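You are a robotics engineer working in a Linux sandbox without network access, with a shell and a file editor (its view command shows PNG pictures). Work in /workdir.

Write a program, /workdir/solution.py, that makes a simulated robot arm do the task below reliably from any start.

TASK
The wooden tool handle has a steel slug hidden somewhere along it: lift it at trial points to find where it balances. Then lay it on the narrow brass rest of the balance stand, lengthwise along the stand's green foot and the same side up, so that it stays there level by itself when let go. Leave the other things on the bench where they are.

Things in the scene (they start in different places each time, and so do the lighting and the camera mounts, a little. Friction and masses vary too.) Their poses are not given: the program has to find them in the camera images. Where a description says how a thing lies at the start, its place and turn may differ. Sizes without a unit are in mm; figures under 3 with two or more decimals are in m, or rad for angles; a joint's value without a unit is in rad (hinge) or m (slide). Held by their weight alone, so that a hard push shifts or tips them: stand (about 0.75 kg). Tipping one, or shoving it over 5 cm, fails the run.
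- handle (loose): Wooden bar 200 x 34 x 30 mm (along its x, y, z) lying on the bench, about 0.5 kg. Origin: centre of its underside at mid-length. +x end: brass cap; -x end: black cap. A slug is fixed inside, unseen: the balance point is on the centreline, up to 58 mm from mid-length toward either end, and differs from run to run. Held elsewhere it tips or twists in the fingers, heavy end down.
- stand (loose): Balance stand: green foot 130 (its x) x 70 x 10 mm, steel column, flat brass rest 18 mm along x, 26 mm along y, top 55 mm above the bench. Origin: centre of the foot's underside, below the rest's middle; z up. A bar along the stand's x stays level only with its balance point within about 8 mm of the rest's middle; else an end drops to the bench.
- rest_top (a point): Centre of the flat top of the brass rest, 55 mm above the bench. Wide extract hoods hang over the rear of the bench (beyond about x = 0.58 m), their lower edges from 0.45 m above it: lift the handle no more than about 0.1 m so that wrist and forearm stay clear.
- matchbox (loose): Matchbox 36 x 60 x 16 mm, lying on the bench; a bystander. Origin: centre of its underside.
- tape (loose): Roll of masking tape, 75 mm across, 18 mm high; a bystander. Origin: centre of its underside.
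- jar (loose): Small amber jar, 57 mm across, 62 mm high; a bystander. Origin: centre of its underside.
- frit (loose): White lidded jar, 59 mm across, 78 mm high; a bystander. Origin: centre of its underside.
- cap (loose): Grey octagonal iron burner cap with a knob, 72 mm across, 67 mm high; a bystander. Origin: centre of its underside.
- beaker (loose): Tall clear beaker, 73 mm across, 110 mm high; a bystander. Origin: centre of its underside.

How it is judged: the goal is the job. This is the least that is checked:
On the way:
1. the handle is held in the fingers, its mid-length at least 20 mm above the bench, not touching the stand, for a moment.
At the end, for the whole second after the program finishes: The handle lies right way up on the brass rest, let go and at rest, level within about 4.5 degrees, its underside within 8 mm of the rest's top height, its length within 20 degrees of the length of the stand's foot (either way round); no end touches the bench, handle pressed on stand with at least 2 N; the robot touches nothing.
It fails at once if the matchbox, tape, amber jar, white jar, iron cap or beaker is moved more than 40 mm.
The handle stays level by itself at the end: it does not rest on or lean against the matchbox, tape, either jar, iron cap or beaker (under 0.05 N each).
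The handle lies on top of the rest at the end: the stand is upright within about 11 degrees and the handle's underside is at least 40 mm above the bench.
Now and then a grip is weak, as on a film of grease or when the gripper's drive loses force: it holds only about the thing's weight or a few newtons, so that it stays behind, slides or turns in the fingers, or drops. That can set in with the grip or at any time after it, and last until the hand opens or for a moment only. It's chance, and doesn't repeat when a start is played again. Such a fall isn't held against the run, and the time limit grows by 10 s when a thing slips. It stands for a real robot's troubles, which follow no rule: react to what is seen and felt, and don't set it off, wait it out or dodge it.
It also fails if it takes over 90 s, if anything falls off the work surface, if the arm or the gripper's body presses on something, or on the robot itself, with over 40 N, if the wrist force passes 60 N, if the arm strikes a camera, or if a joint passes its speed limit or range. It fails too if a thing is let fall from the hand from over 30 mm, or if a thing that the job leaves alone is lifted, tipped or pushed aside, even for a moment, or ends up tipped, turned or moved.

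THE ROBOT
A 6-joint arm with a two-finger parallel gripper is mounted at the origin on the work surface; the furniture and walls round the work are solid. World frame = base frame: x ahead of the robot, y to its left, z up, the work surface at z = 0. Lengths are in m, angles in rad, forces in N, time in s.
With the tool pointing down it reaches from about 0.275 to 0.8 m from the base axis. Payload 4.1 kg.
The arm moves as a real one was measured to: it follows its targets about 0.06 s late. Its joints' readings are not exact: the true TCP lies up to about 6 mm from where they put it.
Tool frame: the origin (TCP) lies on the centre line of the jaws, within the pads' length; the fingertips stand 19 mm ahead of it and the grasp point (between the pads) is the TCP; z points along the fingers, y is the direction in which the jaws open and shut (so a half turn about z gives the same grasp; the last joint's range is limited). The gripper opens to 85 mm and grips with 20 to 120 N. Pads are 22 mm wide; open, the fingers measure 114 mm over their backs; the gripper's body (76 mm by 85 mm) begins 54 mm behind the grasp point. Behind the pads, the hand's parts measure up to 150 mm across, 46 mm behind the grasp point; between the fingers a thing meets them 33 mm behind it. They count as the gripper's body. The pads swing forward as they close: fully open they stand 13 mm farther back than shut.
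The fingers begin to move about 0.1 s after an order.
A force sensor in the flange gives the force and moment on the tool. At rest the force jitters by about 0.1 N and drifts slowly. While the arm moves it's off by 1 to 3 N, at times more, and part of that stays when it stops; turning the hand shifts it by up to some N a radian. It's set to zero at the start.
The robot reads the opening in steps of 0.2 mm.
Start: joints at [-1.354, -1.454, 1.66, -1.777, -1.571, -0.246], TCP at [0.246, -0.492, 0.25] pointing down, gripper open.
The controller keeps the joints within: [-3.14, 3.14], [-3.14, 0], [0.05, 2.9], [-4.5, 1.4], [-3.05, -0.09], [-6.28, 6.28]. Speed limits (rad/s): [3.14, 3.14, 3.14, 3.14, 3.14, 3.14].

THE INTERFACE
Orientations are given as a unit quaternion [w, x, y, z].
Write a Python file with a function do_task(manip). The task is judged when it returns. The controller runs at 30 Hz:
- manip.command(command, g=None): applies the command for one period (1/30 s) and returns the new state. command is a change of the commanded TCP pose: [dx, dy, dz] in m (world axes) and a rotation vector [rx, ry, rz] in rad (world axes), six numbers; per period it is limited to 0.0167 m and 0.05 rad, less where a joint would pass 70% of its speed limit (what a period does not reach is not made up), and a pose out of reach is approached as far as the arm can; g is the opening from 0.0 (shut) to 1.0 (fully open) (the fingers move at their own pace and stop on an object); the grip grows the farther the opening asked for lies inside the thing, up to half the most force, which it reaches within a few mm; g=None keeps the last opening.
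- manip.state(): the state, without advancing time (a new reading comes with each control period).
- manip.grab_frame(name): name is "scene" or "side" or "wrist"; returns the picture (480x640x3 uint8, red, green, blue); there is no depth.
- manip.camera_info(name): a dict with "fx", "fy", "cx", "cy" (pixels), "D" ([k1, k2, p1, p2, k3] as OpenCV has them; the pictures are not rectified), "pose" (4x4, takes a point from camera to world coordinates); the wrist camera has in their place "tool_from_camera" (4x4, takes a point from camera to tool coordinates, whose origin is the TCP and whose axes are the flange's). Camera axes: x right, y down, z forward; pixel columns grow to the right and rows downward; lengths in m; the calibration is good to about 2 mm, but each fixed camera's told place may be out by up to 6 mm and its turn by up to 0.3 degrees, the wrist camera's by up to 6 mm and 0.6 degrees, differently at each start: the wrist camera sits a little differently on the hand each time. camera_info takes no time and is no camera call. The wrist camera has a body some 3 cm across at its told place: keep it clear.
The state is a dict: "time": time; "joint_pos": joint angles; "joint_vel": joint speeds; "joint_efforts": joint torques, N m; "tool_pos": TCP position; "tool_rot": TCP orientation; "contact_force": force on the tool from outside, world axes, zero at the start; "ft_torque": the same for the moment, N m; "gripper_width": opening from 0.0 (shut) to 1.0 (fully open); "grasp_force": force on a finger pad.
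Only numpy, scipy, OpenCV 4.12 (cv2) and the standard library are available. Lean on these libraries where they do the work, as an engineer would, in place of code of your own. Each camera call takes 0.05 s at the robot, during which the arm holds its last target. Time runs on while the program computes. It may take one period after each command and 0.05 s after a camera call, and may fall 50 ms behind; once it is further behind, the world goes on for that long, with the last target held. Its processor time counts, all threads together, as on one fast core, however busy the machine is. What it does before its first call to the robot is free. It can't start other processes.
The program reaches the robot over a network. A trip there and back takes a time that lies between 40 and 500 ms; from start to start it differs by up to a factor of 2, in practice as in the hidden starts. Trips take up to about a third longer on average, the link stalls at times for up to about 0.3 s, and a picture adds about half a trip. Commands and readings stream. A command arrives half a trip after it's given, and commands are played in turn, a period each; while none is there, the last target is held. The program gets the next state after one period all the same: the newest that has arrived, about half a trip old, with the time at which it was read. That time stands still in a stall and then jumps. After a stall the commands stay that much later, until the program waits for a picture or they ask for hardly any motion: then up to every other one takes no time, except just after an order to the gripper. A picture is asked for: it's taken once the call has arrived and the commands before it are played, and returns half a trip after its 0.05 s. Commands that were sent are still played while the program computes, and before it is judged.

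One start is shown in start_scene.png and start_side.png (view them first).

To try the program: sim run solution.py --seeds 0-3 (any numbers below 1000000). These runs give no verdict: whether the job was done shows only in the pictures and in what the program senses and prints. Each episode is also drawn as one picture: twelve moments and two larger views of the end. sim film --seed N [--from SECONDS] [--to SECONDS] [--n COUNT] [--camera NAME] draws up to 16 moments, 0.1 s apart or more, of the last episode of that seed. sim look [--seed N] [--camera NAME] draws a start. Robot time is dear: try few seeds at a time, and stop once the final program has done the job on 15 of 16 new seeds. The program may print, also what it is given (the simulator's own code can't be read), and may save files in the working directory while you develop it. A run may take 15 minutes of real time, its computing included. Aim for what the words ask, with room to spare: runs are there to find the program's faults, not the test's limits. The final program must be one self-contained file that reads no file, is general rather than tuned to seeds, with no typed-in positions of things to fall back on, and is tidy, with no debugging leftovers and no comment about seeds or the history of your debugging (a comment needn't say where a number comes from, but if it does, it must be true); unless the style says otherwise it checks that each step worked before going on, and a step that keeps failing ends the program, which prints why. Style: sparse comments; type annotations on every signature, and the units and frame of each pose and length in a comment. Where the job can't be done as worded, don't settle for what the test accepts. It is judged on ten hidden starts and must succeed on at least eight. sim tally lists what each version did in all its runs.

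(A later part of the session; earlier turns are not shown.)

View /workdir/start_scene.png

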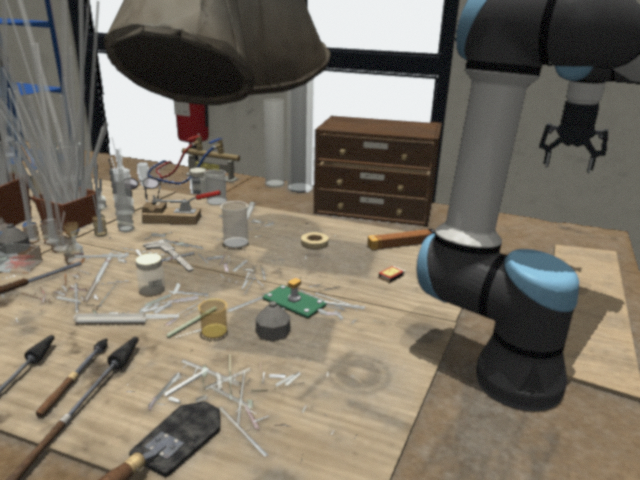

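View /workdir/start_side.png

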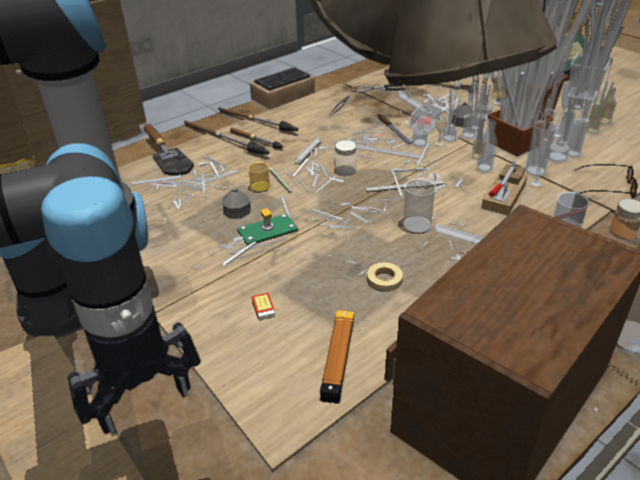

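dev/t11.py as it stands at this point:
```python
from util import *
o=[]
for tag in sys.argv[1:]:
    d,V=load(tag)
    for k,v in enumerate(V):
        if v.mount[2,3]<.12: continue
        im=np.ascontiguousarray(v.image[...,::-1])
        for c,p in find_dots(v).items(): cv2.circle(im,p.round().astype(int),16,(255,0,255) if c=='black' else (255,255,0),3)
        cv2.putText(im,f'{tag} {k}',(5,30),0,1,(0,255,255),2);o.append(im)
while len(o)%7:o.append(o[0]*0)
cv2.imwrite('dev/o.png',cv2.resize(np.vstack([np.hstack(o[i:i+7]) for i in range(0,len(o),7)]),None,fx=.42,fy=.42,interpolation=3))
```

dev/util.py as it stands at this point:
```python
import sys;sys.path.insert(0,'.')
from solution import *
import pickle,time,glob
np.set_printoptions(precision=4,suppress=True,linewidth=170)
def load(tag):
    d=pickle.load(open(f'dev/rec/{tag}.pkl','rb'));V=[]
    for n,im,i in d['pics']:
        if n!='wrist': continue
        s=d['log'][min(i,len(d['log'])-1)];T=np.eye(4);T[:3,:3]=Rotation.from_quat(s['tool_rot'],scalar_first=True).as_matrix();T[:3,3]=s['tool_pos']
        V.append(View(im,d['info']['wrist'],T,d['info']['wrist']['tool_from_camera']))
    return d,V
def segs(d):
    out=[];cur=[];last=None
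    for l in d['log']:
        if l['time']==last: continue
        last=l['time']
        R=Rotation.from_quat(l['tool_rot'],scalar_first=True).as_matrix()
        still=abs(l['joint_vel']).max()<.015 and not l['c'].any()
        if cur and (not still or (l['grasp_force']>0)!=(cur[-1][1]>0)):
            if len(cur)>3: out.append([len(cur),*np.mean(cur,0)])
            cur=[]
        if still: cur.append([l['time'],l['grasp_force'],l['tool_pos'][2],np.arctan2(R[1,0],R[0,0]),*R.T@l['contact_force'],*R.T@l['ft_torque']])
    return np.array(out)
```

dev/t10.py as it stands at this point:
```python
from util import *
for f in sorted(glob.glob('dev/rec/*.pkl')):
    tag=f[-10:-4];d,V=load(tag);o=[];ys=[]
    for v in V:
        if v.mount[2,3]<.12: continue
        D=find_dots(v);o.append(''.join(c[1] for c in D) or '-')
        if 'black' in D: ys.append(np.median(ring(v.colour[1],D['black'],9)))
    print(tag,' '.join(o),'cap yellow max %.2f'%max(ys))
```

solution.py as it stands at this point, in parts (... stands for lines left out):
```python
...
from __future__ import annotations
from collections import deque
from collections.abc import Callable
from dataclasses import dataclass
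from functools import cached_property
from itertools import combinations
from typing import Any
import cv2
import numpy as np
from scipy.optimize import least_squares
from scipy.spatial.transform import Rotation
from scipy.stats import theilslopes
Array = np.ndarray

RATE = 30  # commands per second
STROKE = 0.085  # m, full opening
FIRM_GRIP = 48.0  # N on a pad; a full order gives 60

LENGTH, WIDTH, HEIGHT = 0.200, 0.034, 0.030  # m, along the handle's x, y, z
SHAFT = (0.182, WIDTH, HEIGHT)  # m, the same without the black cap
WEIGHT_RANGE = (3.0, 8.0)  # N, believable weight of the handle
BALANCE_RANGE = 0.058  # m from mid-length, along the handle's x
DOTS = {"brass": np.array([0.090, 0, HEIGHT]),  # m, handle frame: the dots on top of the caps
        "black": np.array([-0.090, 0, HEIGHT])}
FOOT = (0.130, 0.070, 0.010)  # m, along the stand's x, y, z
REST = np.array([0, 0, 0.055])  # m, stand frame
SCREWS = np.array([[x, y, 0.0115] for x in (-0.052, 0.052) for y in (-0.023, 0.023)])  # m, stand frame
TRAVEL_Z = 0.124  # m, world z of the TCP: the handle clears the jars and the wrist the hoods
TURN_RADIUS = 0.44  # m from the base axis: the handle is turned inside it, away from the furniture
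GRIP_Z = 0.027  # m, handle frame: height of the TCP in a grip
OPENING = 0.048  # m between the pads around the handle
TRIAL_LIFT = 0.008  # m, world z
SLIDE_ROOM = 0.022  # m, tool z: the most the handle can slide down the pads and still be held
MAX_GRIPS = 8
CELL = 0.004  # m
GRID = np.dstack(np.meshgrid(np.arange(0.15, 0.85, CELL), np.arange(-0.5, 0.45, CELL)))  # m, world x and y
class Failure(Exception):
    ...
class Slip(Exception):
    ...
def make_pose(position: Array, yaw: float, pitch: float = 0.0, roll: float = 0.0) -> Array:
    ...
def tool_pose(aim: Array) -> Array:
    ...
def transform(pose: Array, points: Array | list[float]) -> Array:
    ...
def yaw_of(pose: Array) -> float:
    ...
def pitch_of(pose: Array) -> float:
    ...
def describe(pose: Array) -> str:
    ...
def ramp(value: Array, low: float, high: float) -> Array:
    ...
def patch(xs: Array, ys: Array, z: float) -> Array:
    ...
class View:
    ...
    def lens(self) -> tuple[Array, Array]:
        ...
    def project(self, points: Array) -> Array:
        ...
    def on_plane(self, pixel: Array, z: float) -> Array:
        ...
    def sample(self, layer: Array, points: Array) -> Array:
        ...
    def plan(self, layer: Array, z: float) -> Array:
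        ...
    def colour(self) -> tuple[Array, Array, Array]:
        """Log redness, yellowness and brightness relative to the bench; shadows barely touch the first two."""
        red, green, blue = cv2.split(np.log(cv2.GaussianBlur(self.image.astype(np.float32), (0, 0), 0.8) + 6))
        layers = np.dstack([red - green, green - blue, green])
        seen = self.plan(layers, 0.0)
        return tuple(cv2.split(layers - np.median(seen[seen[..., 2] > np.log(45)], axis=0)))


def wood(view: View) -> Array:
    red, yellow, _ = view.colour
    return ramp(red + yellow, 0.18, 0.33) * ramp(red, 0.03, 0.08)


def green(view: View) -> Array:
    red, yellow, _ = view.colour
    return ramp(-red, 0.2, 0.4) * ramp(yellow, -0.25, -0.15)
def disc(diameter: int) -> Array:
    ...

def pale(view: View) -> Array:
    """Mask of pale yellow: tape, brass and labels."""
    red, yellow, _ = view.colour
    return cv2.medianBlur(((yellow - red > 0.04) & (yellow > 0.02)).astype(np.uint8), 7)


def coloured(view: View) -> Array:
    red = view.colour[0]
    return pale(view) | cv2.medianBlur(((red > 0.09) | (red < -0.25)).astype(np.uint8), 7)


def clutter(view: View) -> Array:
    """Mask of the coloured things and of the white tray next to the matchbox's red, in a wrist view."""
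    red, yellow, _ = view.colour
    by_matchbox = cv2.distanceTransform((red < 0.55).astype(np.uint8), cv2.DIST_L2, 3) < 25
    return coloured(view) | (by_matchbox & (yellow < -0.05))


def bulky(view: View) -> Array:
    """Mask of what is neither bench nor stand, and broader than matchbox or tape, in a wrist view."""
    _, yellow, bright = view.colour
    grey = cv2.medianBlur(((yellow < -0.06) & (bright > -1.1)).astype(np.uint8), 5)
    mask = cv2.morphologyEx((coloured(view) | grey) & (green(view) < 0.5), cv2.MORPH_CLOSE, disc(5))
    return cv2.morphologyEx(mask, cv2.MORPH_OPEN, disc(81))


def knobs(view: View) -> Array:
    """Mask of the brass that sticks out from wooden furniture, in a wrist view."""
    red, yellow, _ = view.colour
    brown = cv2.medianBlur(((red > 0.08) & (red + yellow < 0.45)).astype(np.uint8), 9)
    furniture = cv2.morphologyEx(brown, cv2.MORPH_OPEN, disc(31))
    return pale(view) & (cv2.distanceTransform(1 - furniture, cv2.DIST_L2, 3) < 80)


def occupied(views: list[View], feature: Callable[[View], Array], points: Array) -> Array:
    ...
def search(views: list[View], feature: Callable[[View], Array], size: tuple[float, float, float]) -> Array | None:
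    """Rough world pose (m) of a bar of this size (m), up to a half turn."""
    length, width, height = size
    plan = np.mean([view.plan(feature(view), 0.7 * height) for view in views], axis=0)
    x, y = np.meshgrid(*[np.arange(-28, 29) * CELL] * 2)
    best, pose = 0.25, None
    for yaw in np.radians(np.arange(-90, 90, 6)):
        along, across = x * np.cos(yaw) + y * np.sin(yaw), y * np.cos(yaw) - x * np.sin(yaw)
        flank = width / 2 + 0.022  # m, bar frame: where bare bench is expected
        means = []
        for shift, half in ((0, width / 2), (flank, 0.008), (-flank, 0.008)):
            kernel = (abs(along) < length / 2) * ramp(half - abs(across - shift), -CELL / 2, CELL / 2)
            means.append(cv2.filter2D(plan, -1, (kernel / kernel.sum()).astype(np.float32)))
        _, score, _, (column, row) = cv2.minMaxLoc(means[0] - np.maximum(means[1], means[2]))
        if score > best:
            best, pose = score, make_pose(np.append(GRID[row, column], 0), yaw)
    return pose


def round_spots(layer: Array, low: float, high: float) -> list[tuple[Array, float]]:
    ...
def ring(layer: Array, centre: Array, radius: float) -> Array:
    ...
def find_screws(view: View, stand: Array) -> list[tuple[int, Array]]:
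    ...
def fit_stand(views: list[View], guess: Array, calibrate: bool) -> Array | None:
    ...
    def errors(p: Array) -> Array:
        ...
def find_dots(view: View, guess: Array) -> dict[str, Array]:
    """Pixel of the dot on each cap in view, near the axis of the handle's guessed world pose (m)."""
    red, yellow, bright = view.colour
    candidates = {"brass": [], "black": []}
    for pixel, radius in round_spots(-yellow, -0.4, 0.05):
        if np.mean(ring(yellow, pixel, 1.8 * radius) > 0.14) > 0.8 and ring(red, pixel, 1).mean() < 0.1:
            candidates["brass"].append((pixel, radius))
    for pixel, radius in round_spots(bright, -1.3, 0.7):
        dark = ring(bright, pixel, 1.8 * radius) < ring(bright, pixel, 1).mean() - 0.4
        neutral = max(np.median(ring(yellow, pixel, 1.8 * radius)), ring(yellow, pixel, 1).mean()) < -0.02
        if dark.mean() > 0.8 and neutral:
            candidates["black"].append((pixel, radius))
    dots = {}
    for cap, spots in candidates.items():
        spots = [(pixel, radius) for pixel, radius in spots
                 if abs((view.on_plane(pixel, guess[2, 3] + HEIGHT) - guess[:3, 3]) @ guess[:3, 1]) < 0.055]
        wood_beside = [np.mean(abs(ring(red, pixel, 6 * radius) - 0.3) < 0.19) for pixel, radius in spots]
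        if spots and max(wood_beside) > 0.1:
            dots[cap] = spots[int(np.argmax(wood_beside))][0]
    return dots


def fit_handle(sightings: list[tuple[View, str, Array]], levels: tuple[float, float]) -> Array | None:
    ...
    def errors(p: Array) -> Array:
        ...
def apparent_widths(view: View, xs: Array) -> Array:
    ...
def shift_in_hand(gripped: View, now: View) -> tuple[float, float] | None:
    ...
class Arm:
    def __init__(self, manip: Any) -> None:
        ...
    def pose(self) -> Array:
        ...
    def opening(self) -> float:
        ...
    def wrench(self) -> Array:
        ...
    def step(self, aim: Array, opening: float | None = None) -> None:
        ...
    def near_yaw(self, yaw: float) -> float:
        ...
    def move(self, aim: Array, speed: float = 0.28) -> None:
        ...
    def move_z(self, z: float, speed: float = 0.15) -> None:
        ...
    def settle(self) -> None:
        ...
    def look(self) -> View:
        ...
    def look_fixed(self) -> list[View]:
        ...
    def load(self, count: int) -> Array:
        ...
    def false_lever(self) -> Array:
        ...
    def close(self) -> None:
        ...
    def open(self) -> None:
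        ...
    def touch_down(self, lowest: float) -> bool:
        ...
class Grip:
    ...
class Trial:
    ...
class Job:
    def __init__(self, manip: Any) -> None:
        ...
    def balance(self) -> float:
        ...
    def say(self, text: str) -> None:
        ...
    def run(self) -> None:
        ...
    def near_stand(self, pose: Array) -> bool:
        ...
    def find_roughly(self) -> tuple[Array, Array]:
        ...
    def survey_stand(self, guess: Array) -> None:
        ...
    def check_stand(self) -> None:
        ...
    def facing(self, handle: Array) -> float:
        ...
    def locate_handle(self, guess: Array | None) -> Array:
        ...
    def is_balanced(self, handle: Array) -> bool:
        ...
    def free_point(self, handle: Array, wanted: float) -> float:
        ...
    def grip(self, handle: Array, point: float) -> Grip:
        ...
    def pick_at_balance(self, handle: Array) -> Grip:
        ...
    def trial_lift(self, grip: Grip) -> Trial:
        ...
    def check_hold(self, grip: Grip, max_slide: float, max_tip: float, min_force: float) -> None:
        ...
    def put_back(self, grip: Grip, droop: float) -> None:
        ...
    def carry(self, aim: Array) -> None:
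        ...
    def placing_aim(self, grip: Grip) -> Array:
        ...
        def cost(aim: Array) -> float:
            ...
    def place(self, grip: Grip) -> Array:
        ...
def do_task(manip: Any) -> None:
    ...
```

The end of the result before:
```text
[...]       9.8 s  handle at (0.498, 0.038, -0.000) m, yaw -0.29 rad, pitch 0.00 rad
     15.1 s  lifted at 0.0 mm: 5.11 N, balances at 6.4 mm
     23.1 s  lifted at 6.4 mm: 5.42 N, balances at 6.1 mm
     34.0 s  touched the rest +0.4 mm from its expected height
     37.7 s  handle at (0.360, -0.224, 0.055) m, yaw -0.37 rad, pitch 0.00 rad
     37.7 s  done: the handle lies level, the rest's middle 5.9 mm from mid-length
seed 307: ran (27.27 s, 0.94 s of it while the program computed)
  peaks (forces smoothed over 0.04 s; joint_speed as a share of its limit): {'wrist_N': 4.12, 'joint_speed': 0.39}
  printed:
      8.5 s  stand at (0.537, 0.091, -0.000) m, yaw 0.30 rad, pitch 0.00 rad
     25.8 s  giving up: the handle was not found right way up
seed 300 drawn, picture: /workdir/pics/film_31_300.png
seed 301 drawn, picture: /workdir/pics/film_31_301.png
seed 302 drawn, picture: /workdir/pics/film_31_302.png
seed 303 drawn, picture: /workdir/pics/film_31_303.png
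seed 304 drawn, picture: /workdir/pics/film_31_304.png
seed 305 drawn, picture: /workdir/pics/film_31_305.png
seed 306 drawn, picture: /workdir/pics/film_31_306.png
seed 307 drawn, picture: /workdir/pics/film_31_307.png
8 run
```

```bash
cd /workdir; cat solution.py dev/rec_tail.py > dev/r.py; sim run dev/r.py --seeds 301,307 | tee dev/last.txt; sed -i 's/find_dots(v)/find_dots(v,make_pose([*v.mount[:2,3],0],yaw_of(v.mount)))/' dev/t11.py dev/t10.py dev/t9.py; python3 dev/t11.py $(grep tag dev/last.txt | awk '{print $2}')
```

View /workdir/dev/o.png

```text
seed 301: ran (50.18 s, 0.98 s of it while the program computed)
  peaks (forces smoothed over 0.04 s; joint_speed as a share of its limit): {'wrist_N': 10.45, 'joint_speed': 0.39}
  printed:
    tag 500584
      6.9 s  stand at (0.579, -0.180, -0.000) m, yaw -0.35 rad, pitch 0.00 rad
      9.2 s  handle at (0.488, 0.021, -0.000) m, yaw 2.68 rad, pitch -0.00 rad
     16.1 s  slip: the handle slid 7.7 mm and tipped -0.00 rad in a grip of 26 N
     19.4 s  handle at (0.488, 0.021, -0.000) m, yaw 2.68 rad, pitch -0.00 rad
     24.7 s  lifted at 18.0 mm: 5.22 N, balances at 10.3 mm
     32.5 s  lifted at 16.3 mm: 5.27 N, balances at 10.3 mm
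     40.7 s  touched the rest +0.4 mm from its expected height
     48.8 s  handle at (0.589, -0.184, 0.055) m, yaw 2.79 rad, pitch -0.00 rad
     48.8 s  done: the handle lies level, the rest's middle 10.5 mm from mid-length
seed 307: ran (27.34 s, 0.96 s of it while the program computed)
  peaks (forces smoothed over 0.04 s; joint_speed as a share of its limit): {'wrist_N': 4.1, 'joint_speed': 0.39}
  printed:
    tag 910204
      8.7 s  stand at (0.537, 0.091, -0.000) m, yaw 0.30 rad, pitch 0.00 rad
     25.9 s  giving up: the handle was not found right way up
seed 301 drawn, picture: /workdir/pics/film_33_301.png
seed 307 drawn, picture: /workdir/pics/film_33_307.png
2 run
```

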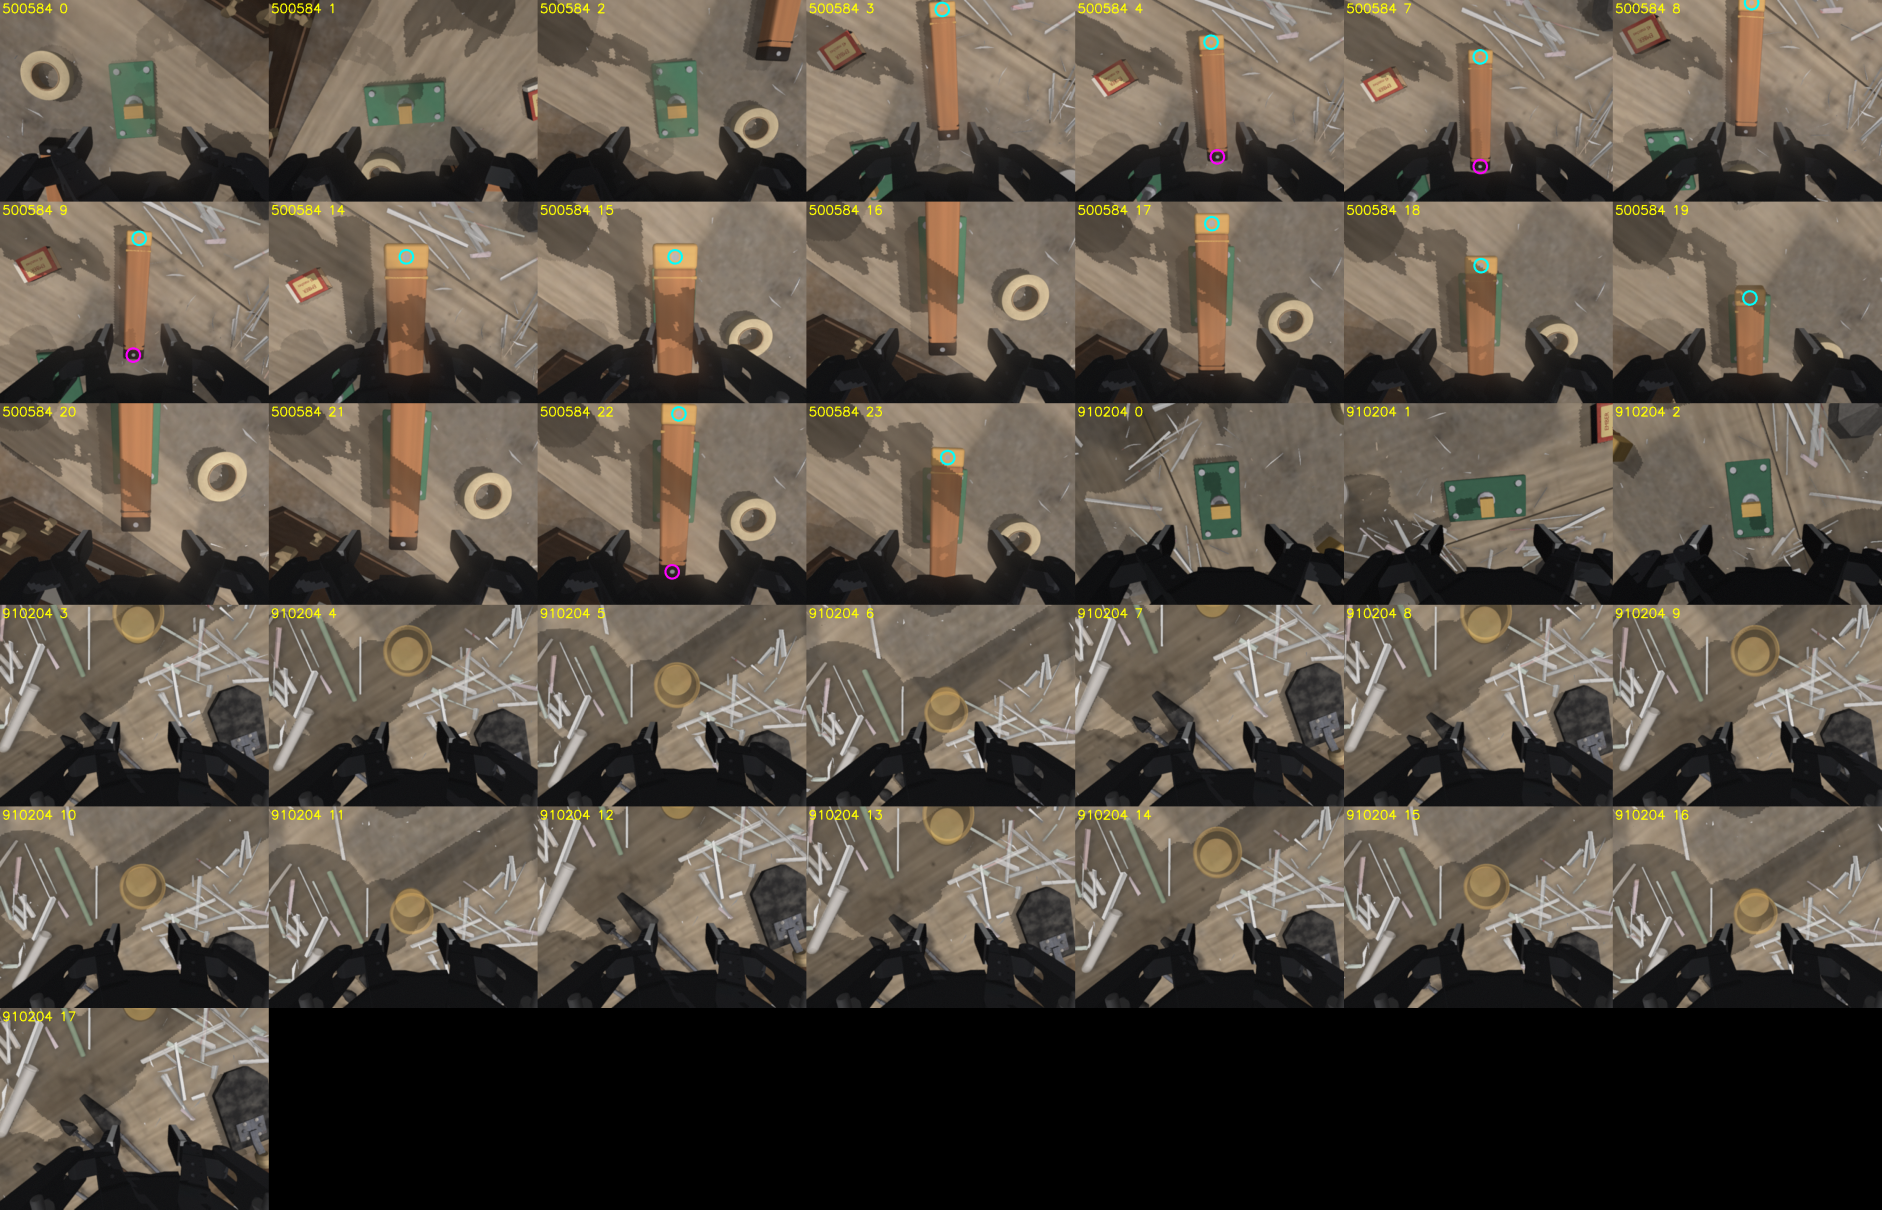

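```bash
cd /workdir; cat > dev/t14.py <<'E'
from util import *
cams=pickle.load(open('dev/lookcams.pkl','rb'))
sets=[]
for f in sorted(glob.glob('dev/rec/*.pkl')):
    d=pickle.load(open(f,'rb'));sets.append((f[-10:-4],[View(im,d['info'][n],np.eye(4),d['info'][n]['pose']) for n,im,i in d['pics'][:2]]))
for s in range(48): sets.append((s,[View(cv2.imread(f'dev/looks/{c}_{s}.png')[...,::-1],cams[c,s],np.eye(4),cams[c,s]['pose']) for c in('side','scene')]))
def scores(views,feature,size):
    length,width,height=size
    plan=np.mean([v.plan(feature(v),.7*height) for v in views],0);x,y=np.meshgrid(*[np.arange(-28,29)*CELL]*2);S=[]
    for yaw in np.radians(np.arange(-90,90,6)):
        al,ac=x*np.cos(yaw)+y*np.sin(yaw),y*np.cos(yaw)-x*np.sin(yaw);fl=width/2+.022;m=[]
        for sh,h in((0,width/2),(fl,.008),(-fl,.008)):
            k=(abs(al)<length/2)*ramp(h-abs(ac-sh),-CELL/2,CELL/2);m.append(cv2.filter2D(plan,-1,(k/k.sum()).astype('f')))
        S.append(m[0]-np.maximum(m[1],m[2]))
    S=np.max(S,0);i=np.unravel_index(S.argmax(),S.shape);far=np.linalg.norm(GRID-GRID[i],axis=-1)>.16
    j=np.unravel_index((S*far).argmax(),S.shape)
    return S.max(),GRID[i],S[j],GRID[j]
def w2(v):
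    r,y,_=v.colour
    return ramp(r+y,.18,.33)*ramp(r-.4*y,0,.05)
if __name__=='__main__':
  for n,vs in sets:
    a=scores(vs,wood,SHAFT);b=scores(vs,w2,SHAFT)
    if a[0]-a[2]<.25 or b[0]-b[2]<.25: print(n,'old %.2f %s %.2f %s'%a,'| new %.2f %s %.2f %s'%b)
  vs=dict(sets)['910204'];f=lambda x,s:cv2.applyColorMap(np.clip(128+x*s,0,255).astype(np.uint8),cv2.COLORMAP_TURBO)
  cv2.imwrite('dev/o.png',np.vstack([np.hstack([v.image[...,::-1],cv2.cvtColor((wood(v)*255).astype('u1'),8),cv2.cvtColor((w2(v)*255).astype('u1'),8)]) for v in vs]))
E
python3 dev/t14.py; python3 - <<'E'
import sys;sys.path.insert(0,'dev')
from util import *
d,V=load('500584')
for k in (3,4,8,16,20,21,22):
    v=V[k];r,y,b=v.colour
    for p,rad in round_spots(b,-1.3,.7):
        if abs(p[0]-330)<45 and p[1]>250: print(k,p.round(),'dot r%.2f y%.2f b%.2f'%tuple(ring(l,p,1).mean() for l in(r,y,b)),'ring r%.2f y%.2f b%.2f'%tuple(np.median(ring(l,p,1.8*rad)) for l in(r,y,b)))
cv2.imwrite('dev/o1.png',np.hstack([np.vstack([v.image[...,::-1],cv2.cvtColor(clutter(v)*255,8)]) for v in V[3:5]]))
E
```

View /workdir/dev/o.png

View /workdir/dev/o1.png

```text
034852 old 0.58 [0.594 0.14 ] 0.35 [0.398 0.328] | new 0.53 [0.59  0.144] 0.20 [ 0.722 -0.38 ]
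182805 old 0.45 [ 0.594 -0.252] 0.38 [0.39  0.372] | new 0.41 [ 0.61  -0.248] 0.23 [ 0.834 -0.288]
479677 old 0.43 [ 0.65  -0.224] 0.36 [0.362 0.448] | new 0.41 [ 0.646 -0.228] 0.13 [ 0.382 -0.112]
636650 old 0.57 [ 0.526 -0.12 ] 0.45 [0.342 0.384] | new 0.54 [ 0.538 -0.112] 0.17 [ 0.846 -0.216]
750265 old 0.50 [ 0.566 -0.216] 0.39 [0.446 0.284] | new 0.47 [ 0.562 -0.22 ] 0.18 [ 0.838 -0.3  ]
910204 old 0.51 [0.394 0.448] 0.45 [ 0.454 -0.188] | new 0.42 [ 0.446 -0.204] 0.22 [ 0.382 -0.056]
1 old 0.53 [0.366 0.424] 0.50 [ 0.474 -0.032] | new 0.50 [ 0.47 -0.04] 0.18 [ 0.846 -0.476]
2 old 0.48 [ 0.458 -0.236] 0.48 [0.33  0.432] | new 0.45 [ 0.454 -0.236] 0.22 [ 0.838 -0.3  ]
4 old 0.46 [ 0.646 -0.212] 0.32 [0.358 0.436] | new 0.43 [ 0.646 -0.22 ] 0.13 [ 0.342 -0.06 ]
5 old 0.55 [0.538 0.016] 0.38 [0.334 0.448] | new 0.55 [0.546 0.024] 0.19 [ 0.75 -0.14]
11 old 0.50 [ 0.394 -0.272] 0.48 [0.418 0.436] | new 0.45 [ 0.386 -0.26 ] 0.23 [ 0.846 -0.296]
15 old 0.59 [ 0.45  -0.268] 0.36 [0.374 0.424] | new 0.56 [ 0.454 -0.268] 0.21 [ 0.582 -0.364]
20 old 0.51 [ 0.546 -0.044] 0.45 [0.37 0.38] | new 0.50 [ 0.546 -0.044] 0.19 [ 0.706 -0.264]
21 old 0.54 [ 0.486 -0.292] 0.41 [0.346 0.356] | new 0.49 [ 0.494 -0.288] 0.20 [ 0.706 -0.26 ]
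23 old 0.49 [ 0.578 -0.212] 0.40 [0.422 0.32 ] | new 0.44 [ 0.566 -0.224] 0.20 [ 0.846 -0.432]
24 old 0.54 [ 0.538 -0.012] 0.39 [0.39  0.448] | new 0.46 [0.542 0.   ] 0.19 [ 0.674 -0.288]
25 old 0.52 [ 0.506 -0.176] 0.43 [0.414 0.416] | new 0.47 [ 0.518 -0.168] 0.20 [ 0.846 -0.384]
26 old 0.53 [ 0.474 -0.312] 0.41 [0.398 0.408] | new 0.47 [ 0.486 -0.3  ] 0.17 [ 0.838 -0.212]
28 old 0.50 [ 0.53  -0.068] 0.49 [0.378 0.432] | new 0.48 [ 0.53  -0.084] 0.19 [ 0.674 -0.276]
29 old 0.61 [ 0.566 -0.124] 0.44 [0.434 0.412] | new 0.58 [ 0.558 -0.128] 0.20 [ 0.826 -0.216]
30 old 0.55 [0.394 0.412] 0.47 [ 0.546 -0.136] | new 0.44 [ 0.546 -0.136] 0.22 [ 0.846 -0.296]
34 old 0.52 [ 0.434 -0.228] 0.37 [0.442 0.416] | new 0.47 [ 0.43  -0.228] 0.15 [ 0.386 -0.072]
35 old 0.53 [0.366 0.448] 0.52 [0.538 0.004] | new 0.46 [0.55  0.028] 0.19 [ 0.846 -0.432]
36 old 0.62 [ 0.494 -0.12 ] 0.51 [0.406 0.44 ] | new 0.57 [ 0.474 -0.128] 0.24 [ 0.842 -0.208]
39 old 0.71 [0.482 0.136] 0.55 [0.366 0.448] | new 0.65 [0.482 0.16 ] 0.12 [ 0.718 -0.428]
42 old 0.58 [ 0.426 -0.256] 0.37 [0.41  0.372] | new 0.50 [ 0.43  -0.236] 0.21 [ 0.846 -0.388]
44 old 0.66 [ 0.418 -0.176] 0.59 [0.254 0.448] | new 0.65 [ 0.422 -0.176] 0.20 [ 0.846 -0.38 ]
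45 old 0.47 [ 0.598 -0.256] 0.39 [0.394 0.356] | new 0.44 [ 0.614 -0.248] 0.20 [ 0.838 -0.3  ]
46 old 0.55 [ 0.538 -0.316] 0.33 [0.386 0.376] | new 0.51 [ 0.538 -0.32 ] 0.14 [ 0.722 -0.42 ]
47 old 0.52 [ 0.566 -0.204] 0.43 [0.386 0.416] | new 0.48 [ 0.546 -0.208] 0.17 [ 0.698 -0.26 ]
3 [338. 322.] dot r-0.06 y-0.15 b0.16 ring r0.08 y0.01 b-0.59
4 [338. 373.] dot r-0.09 y-0.16 b0.20 ring r0.06 y-0.03 b-1.01
8 [316. 313.] dot r-0.07 y-0.15 b0.11 ring r0.07 y-0.00 b-0.73
16 [324. 352.] dot r-0.09 y-0.16 b0.22 ring r0.06 y-0.02 b-0.79
20 [323. 289.] dot r-0.07 y-0.15 b0.30 ring r0.05 y0.00 b-0.41
21 [319. 335.] dot r-0.09 y-0.16 b0.35 ring r0.06 y-0.01 b-0.73
22 [320. 401.] dot r-0.10 y-0.17 b0.21 ring r0.06 y-0.04 b-1.04
```

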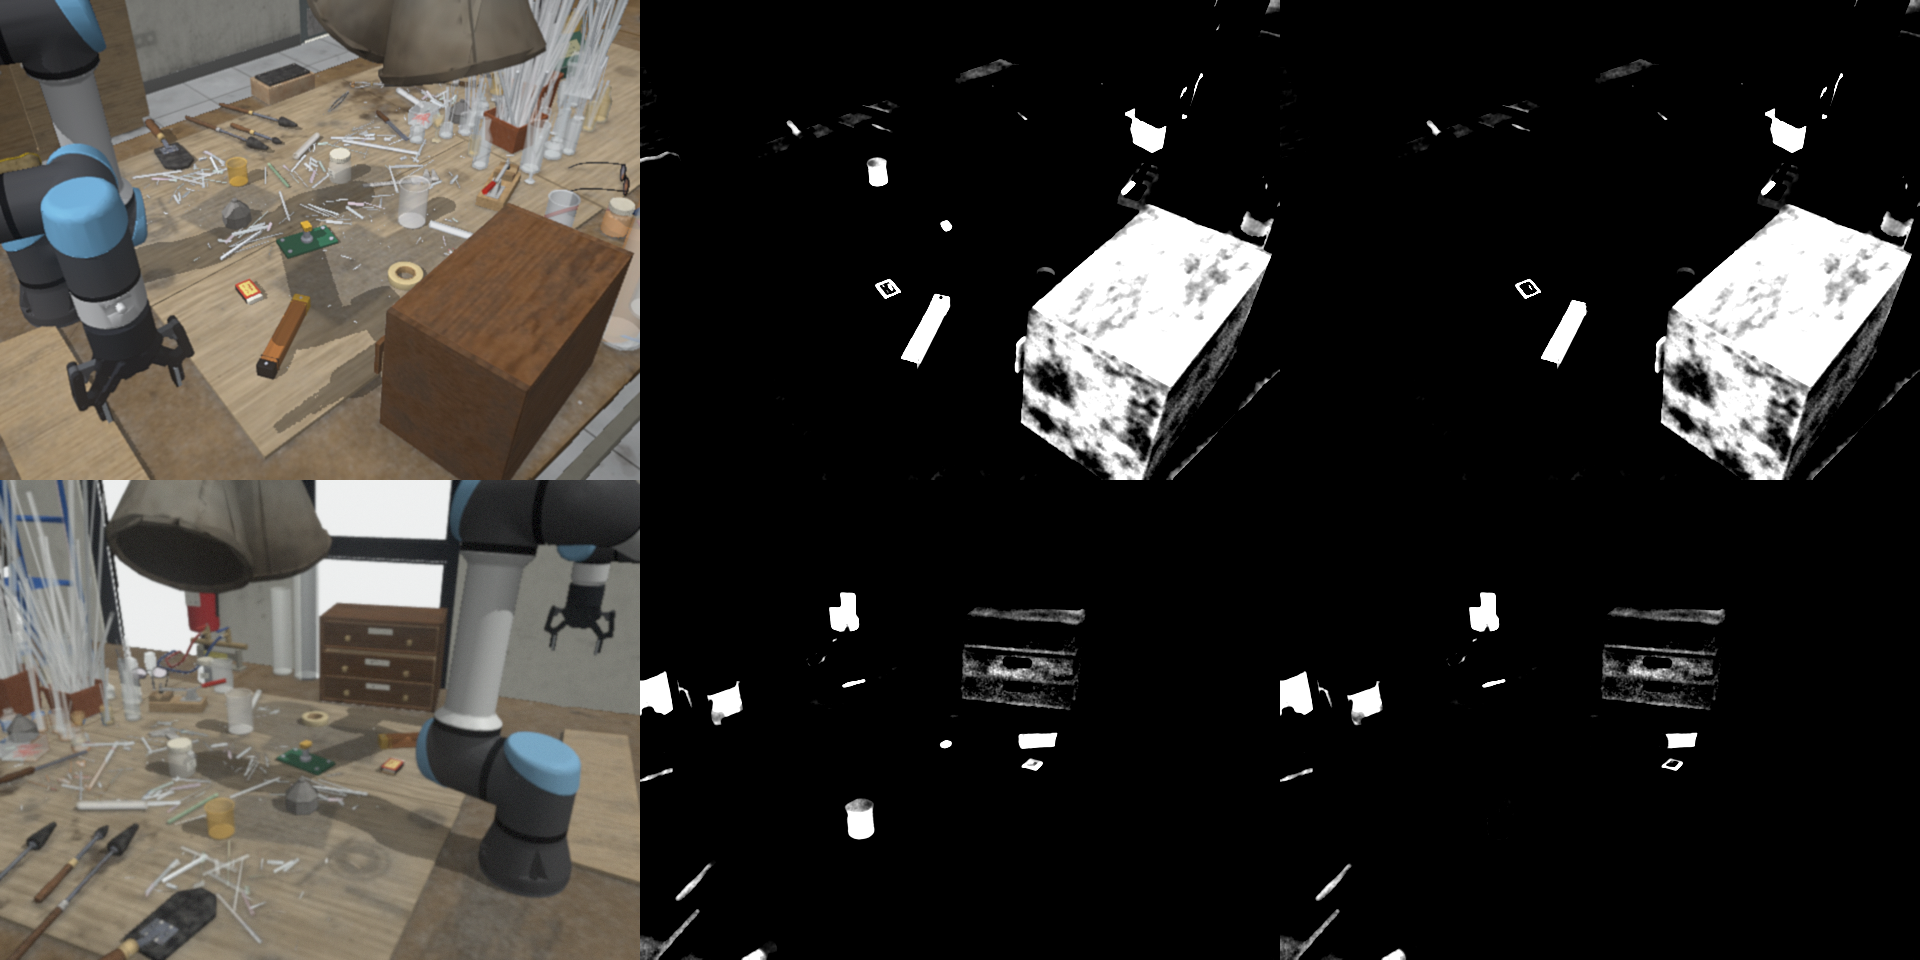

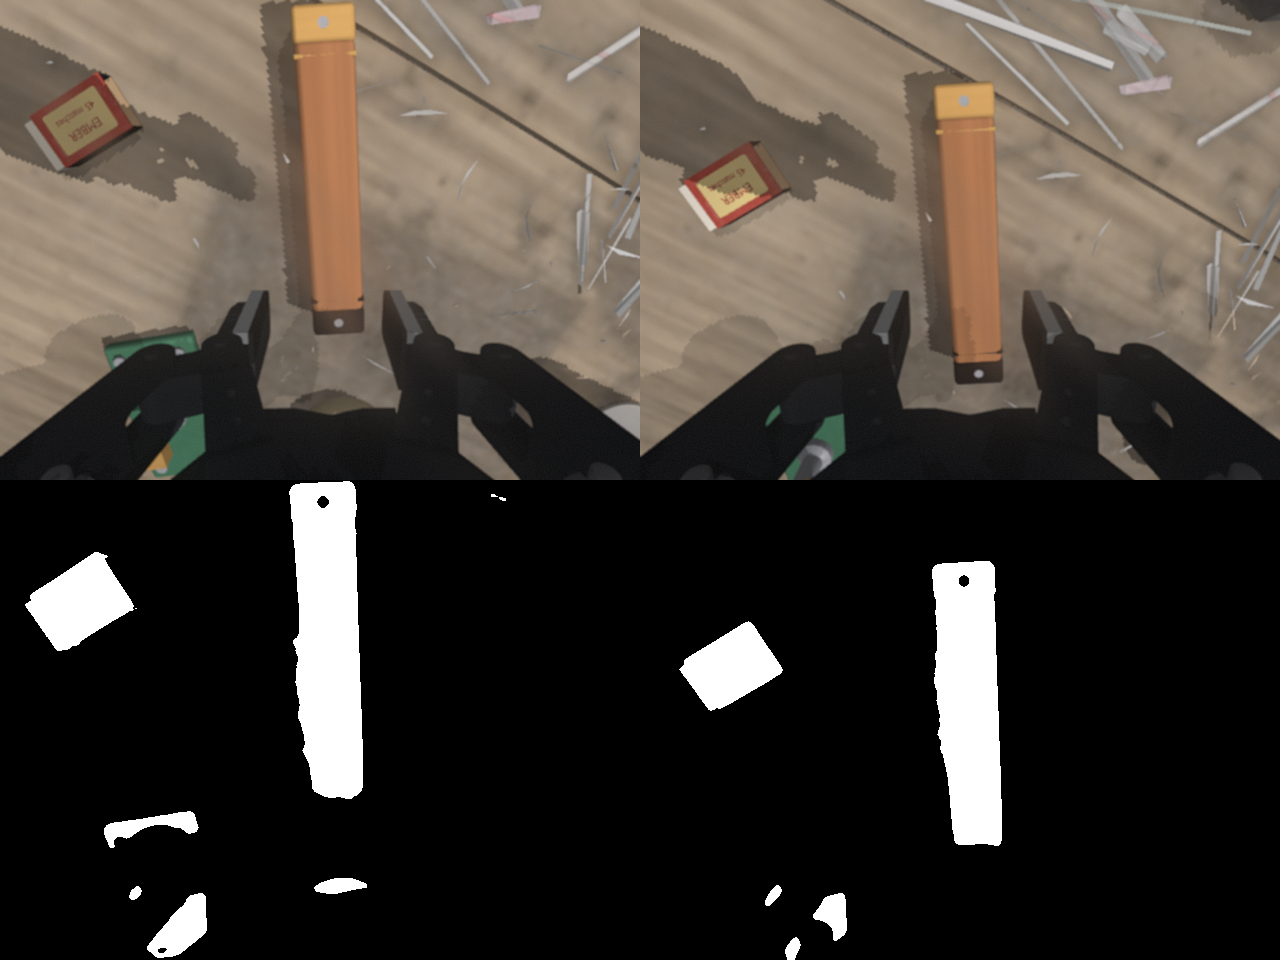

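```bash
cd /workdir; python3 - <<'E'
s=open('solution.py').read()
def rep(a,b):
    global s
    assert s.count(a)==1,(s.count(a),a)
    s=s.replace(a,b)
def between(a,b,new):
    global s
    i=s.index(a);j=s.index(b,i);s=s[:i]+new+s[j:]
rep('''def wood(view: View) -> Array:
''','''def wood(view: View) -> Array:
    """Soft mask of orange wood, without the yellower brass and amber."""
''')
rep("ramp(red, 0.03, 0.08)","ramp(red - 0.4 * yellow, 0.0, 0.05)")
rep("SHAFT = (0.182, WIDTH, HEIGHT)  # m, the same without the black cap","SHAFT = (0.164, WIDTH, HEIGHT)  # m, the same without the caps")
rep("best, pose = 0.25, None","best, pose = 0.28, None")
between("def coloured(","def knobs(",'''def clutter(view: View) -> Array:
    """Mask of the coloured things and of the white tray next to the matchbox's red, in a wrist view."""
    red, yellow, _ = view.colour
    by_matchbox = cv2.distanceTransform((red < 0.55).astype(np.uint8), cv2.DIST_L2, 3) < 25
    return pale(view) | cv2.medianBlur(((abs(red) > 0.2) | (by_matchbox & (yellow < -0.05))).astype(np.uint8), 5)


def bulky(view: View) -> Array:
    """Mask of what is neither bench nor stand, and broader than matchbox or tape, in a wrist view."""
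    red, yellow, bright = view.colour
    brown_or_grey = cv2.medianBlur(((red > 0.09) | ((yellow < -0.06) & (bright > -1.1))).astype(np.uint8), 7)
    mask = cv2.morphologyEx((pale(view) | brown_or_grey) & (green(view) < 0.5), cv2.MORPH_CLOSE, disc(5))
    return cv2.morphologyEx(mask, cv2.MORPH_OPEN, disc(81))


''')
between("        neutral = max(","            candidates[\"black\"]",'''        tint = max(abs(np.median(ring(layer, pixel, 1.8 * radius))) for layer in (red, yellow))
        if dark.mean() > 0.8 and tint < 0.3 and ring(yellow, pixel, 1).mean() < -0.02:
''')
open('solution.py','w').write(s)
E
for s in $(seq 48 127); do for c in side scene; do p=$(sim look --seed $s --camera $c | sed 's/picture: //'); mv $p dev/looks/${c}_$s.png; done; done
sed -i 's/for s in range(48):/for s in range(128):/' dev/reg.py dev/t14.py; python3 dev/reg.py
cat > dev/t15.py <<'E'
from t14 import *
R=[];outs=[]
for n,vs in sets:
    a=scores(vs,wood,SHAFT);b=scores(vs,green,FOOT);R.append((a[0],a[2],b[0],b[2],*a[1],*b[1]))
    if a[0]-a[2]<.18 or b[0]-b[2]<.2: print(n,a,b)
    if isinstance(n,int) and n>=48:
        o=np.ascontiguousarray(vs[0].image[...,::-1])
        for P,L,z in((search(vs,wood,SHAFT),.1,.03),(search(vs,green,FOOT),.065,.01)):
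            p=vs[0].project(transform(P,[[-L,0,z],[L,0,z]])).round().astype(int);cv2.line(o,p[0],p[1],(255,0,255),2)
        o=o[170:420,190:430].copy();cv2.putText(o,str(n),(5,20),0,.7,(0,255,255),2);outs.append(o)
R=np.array(R);print(R.min(0),R.max(0))
cv2.imwrite('dev/o.png',cv2.resize(np.vstack([np.hstack(outs[i:i+10]) for i in range(0,80,10)]),None,fx=.8,fy=.8,interpolation=3))
E
python3 dev/t15.py; python3 dev/t10.py
```

View /workdir/dev/o.png

```text
[ 0.4317  0.1283  0.4025  0.0015  0.382  -0.32    0.37   -0.304 ] [0.9731 0.307  0.8138 0.0358 0.642  0.196  0.638  0.212 ]
028736 - - - r rl l l r r r r - rl rl r - - - l rl cap yellow max 0.10
034852 - - - r rl l l rl l l - - - l rl cap yellow max -0.12
089373 - - - r rl l l r l l cap yellow max -0.15
182805 - - - rl rl r r l r r cap yellow max -0.18
260101 - - - r rl l r rl l l r l l cap yellow max -0.12
479677 - - - r rl l l r l l cap yellow max -0.12
500584 - - - rl rl rl rl rl r r l r r r l l rl r cap yellow max 0.01
629956 - - - r rl rl r rl rl r rl l l r l l cap yellow max -0.07
636650 - - - rl rl rl rl rl rl rl rl r r l rl cap yellow max -0.06
728111 - - - r rl rl r rl l l r l l cap yellow max -0.14
750265 - - - r rl l l r rl l cap yellow max -0.17
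880245 - - - rl rl r r rl cap yellow max -0.18
Traceback (most recent call last):
  File "/workdir/dev/t10.py", line 8, in <module>
    print(tag,' '.join(o),'cap yellow max %.2f'%max(ys))
                                                ~~~^^^^
ValueError: max() iterable argument is empty
```

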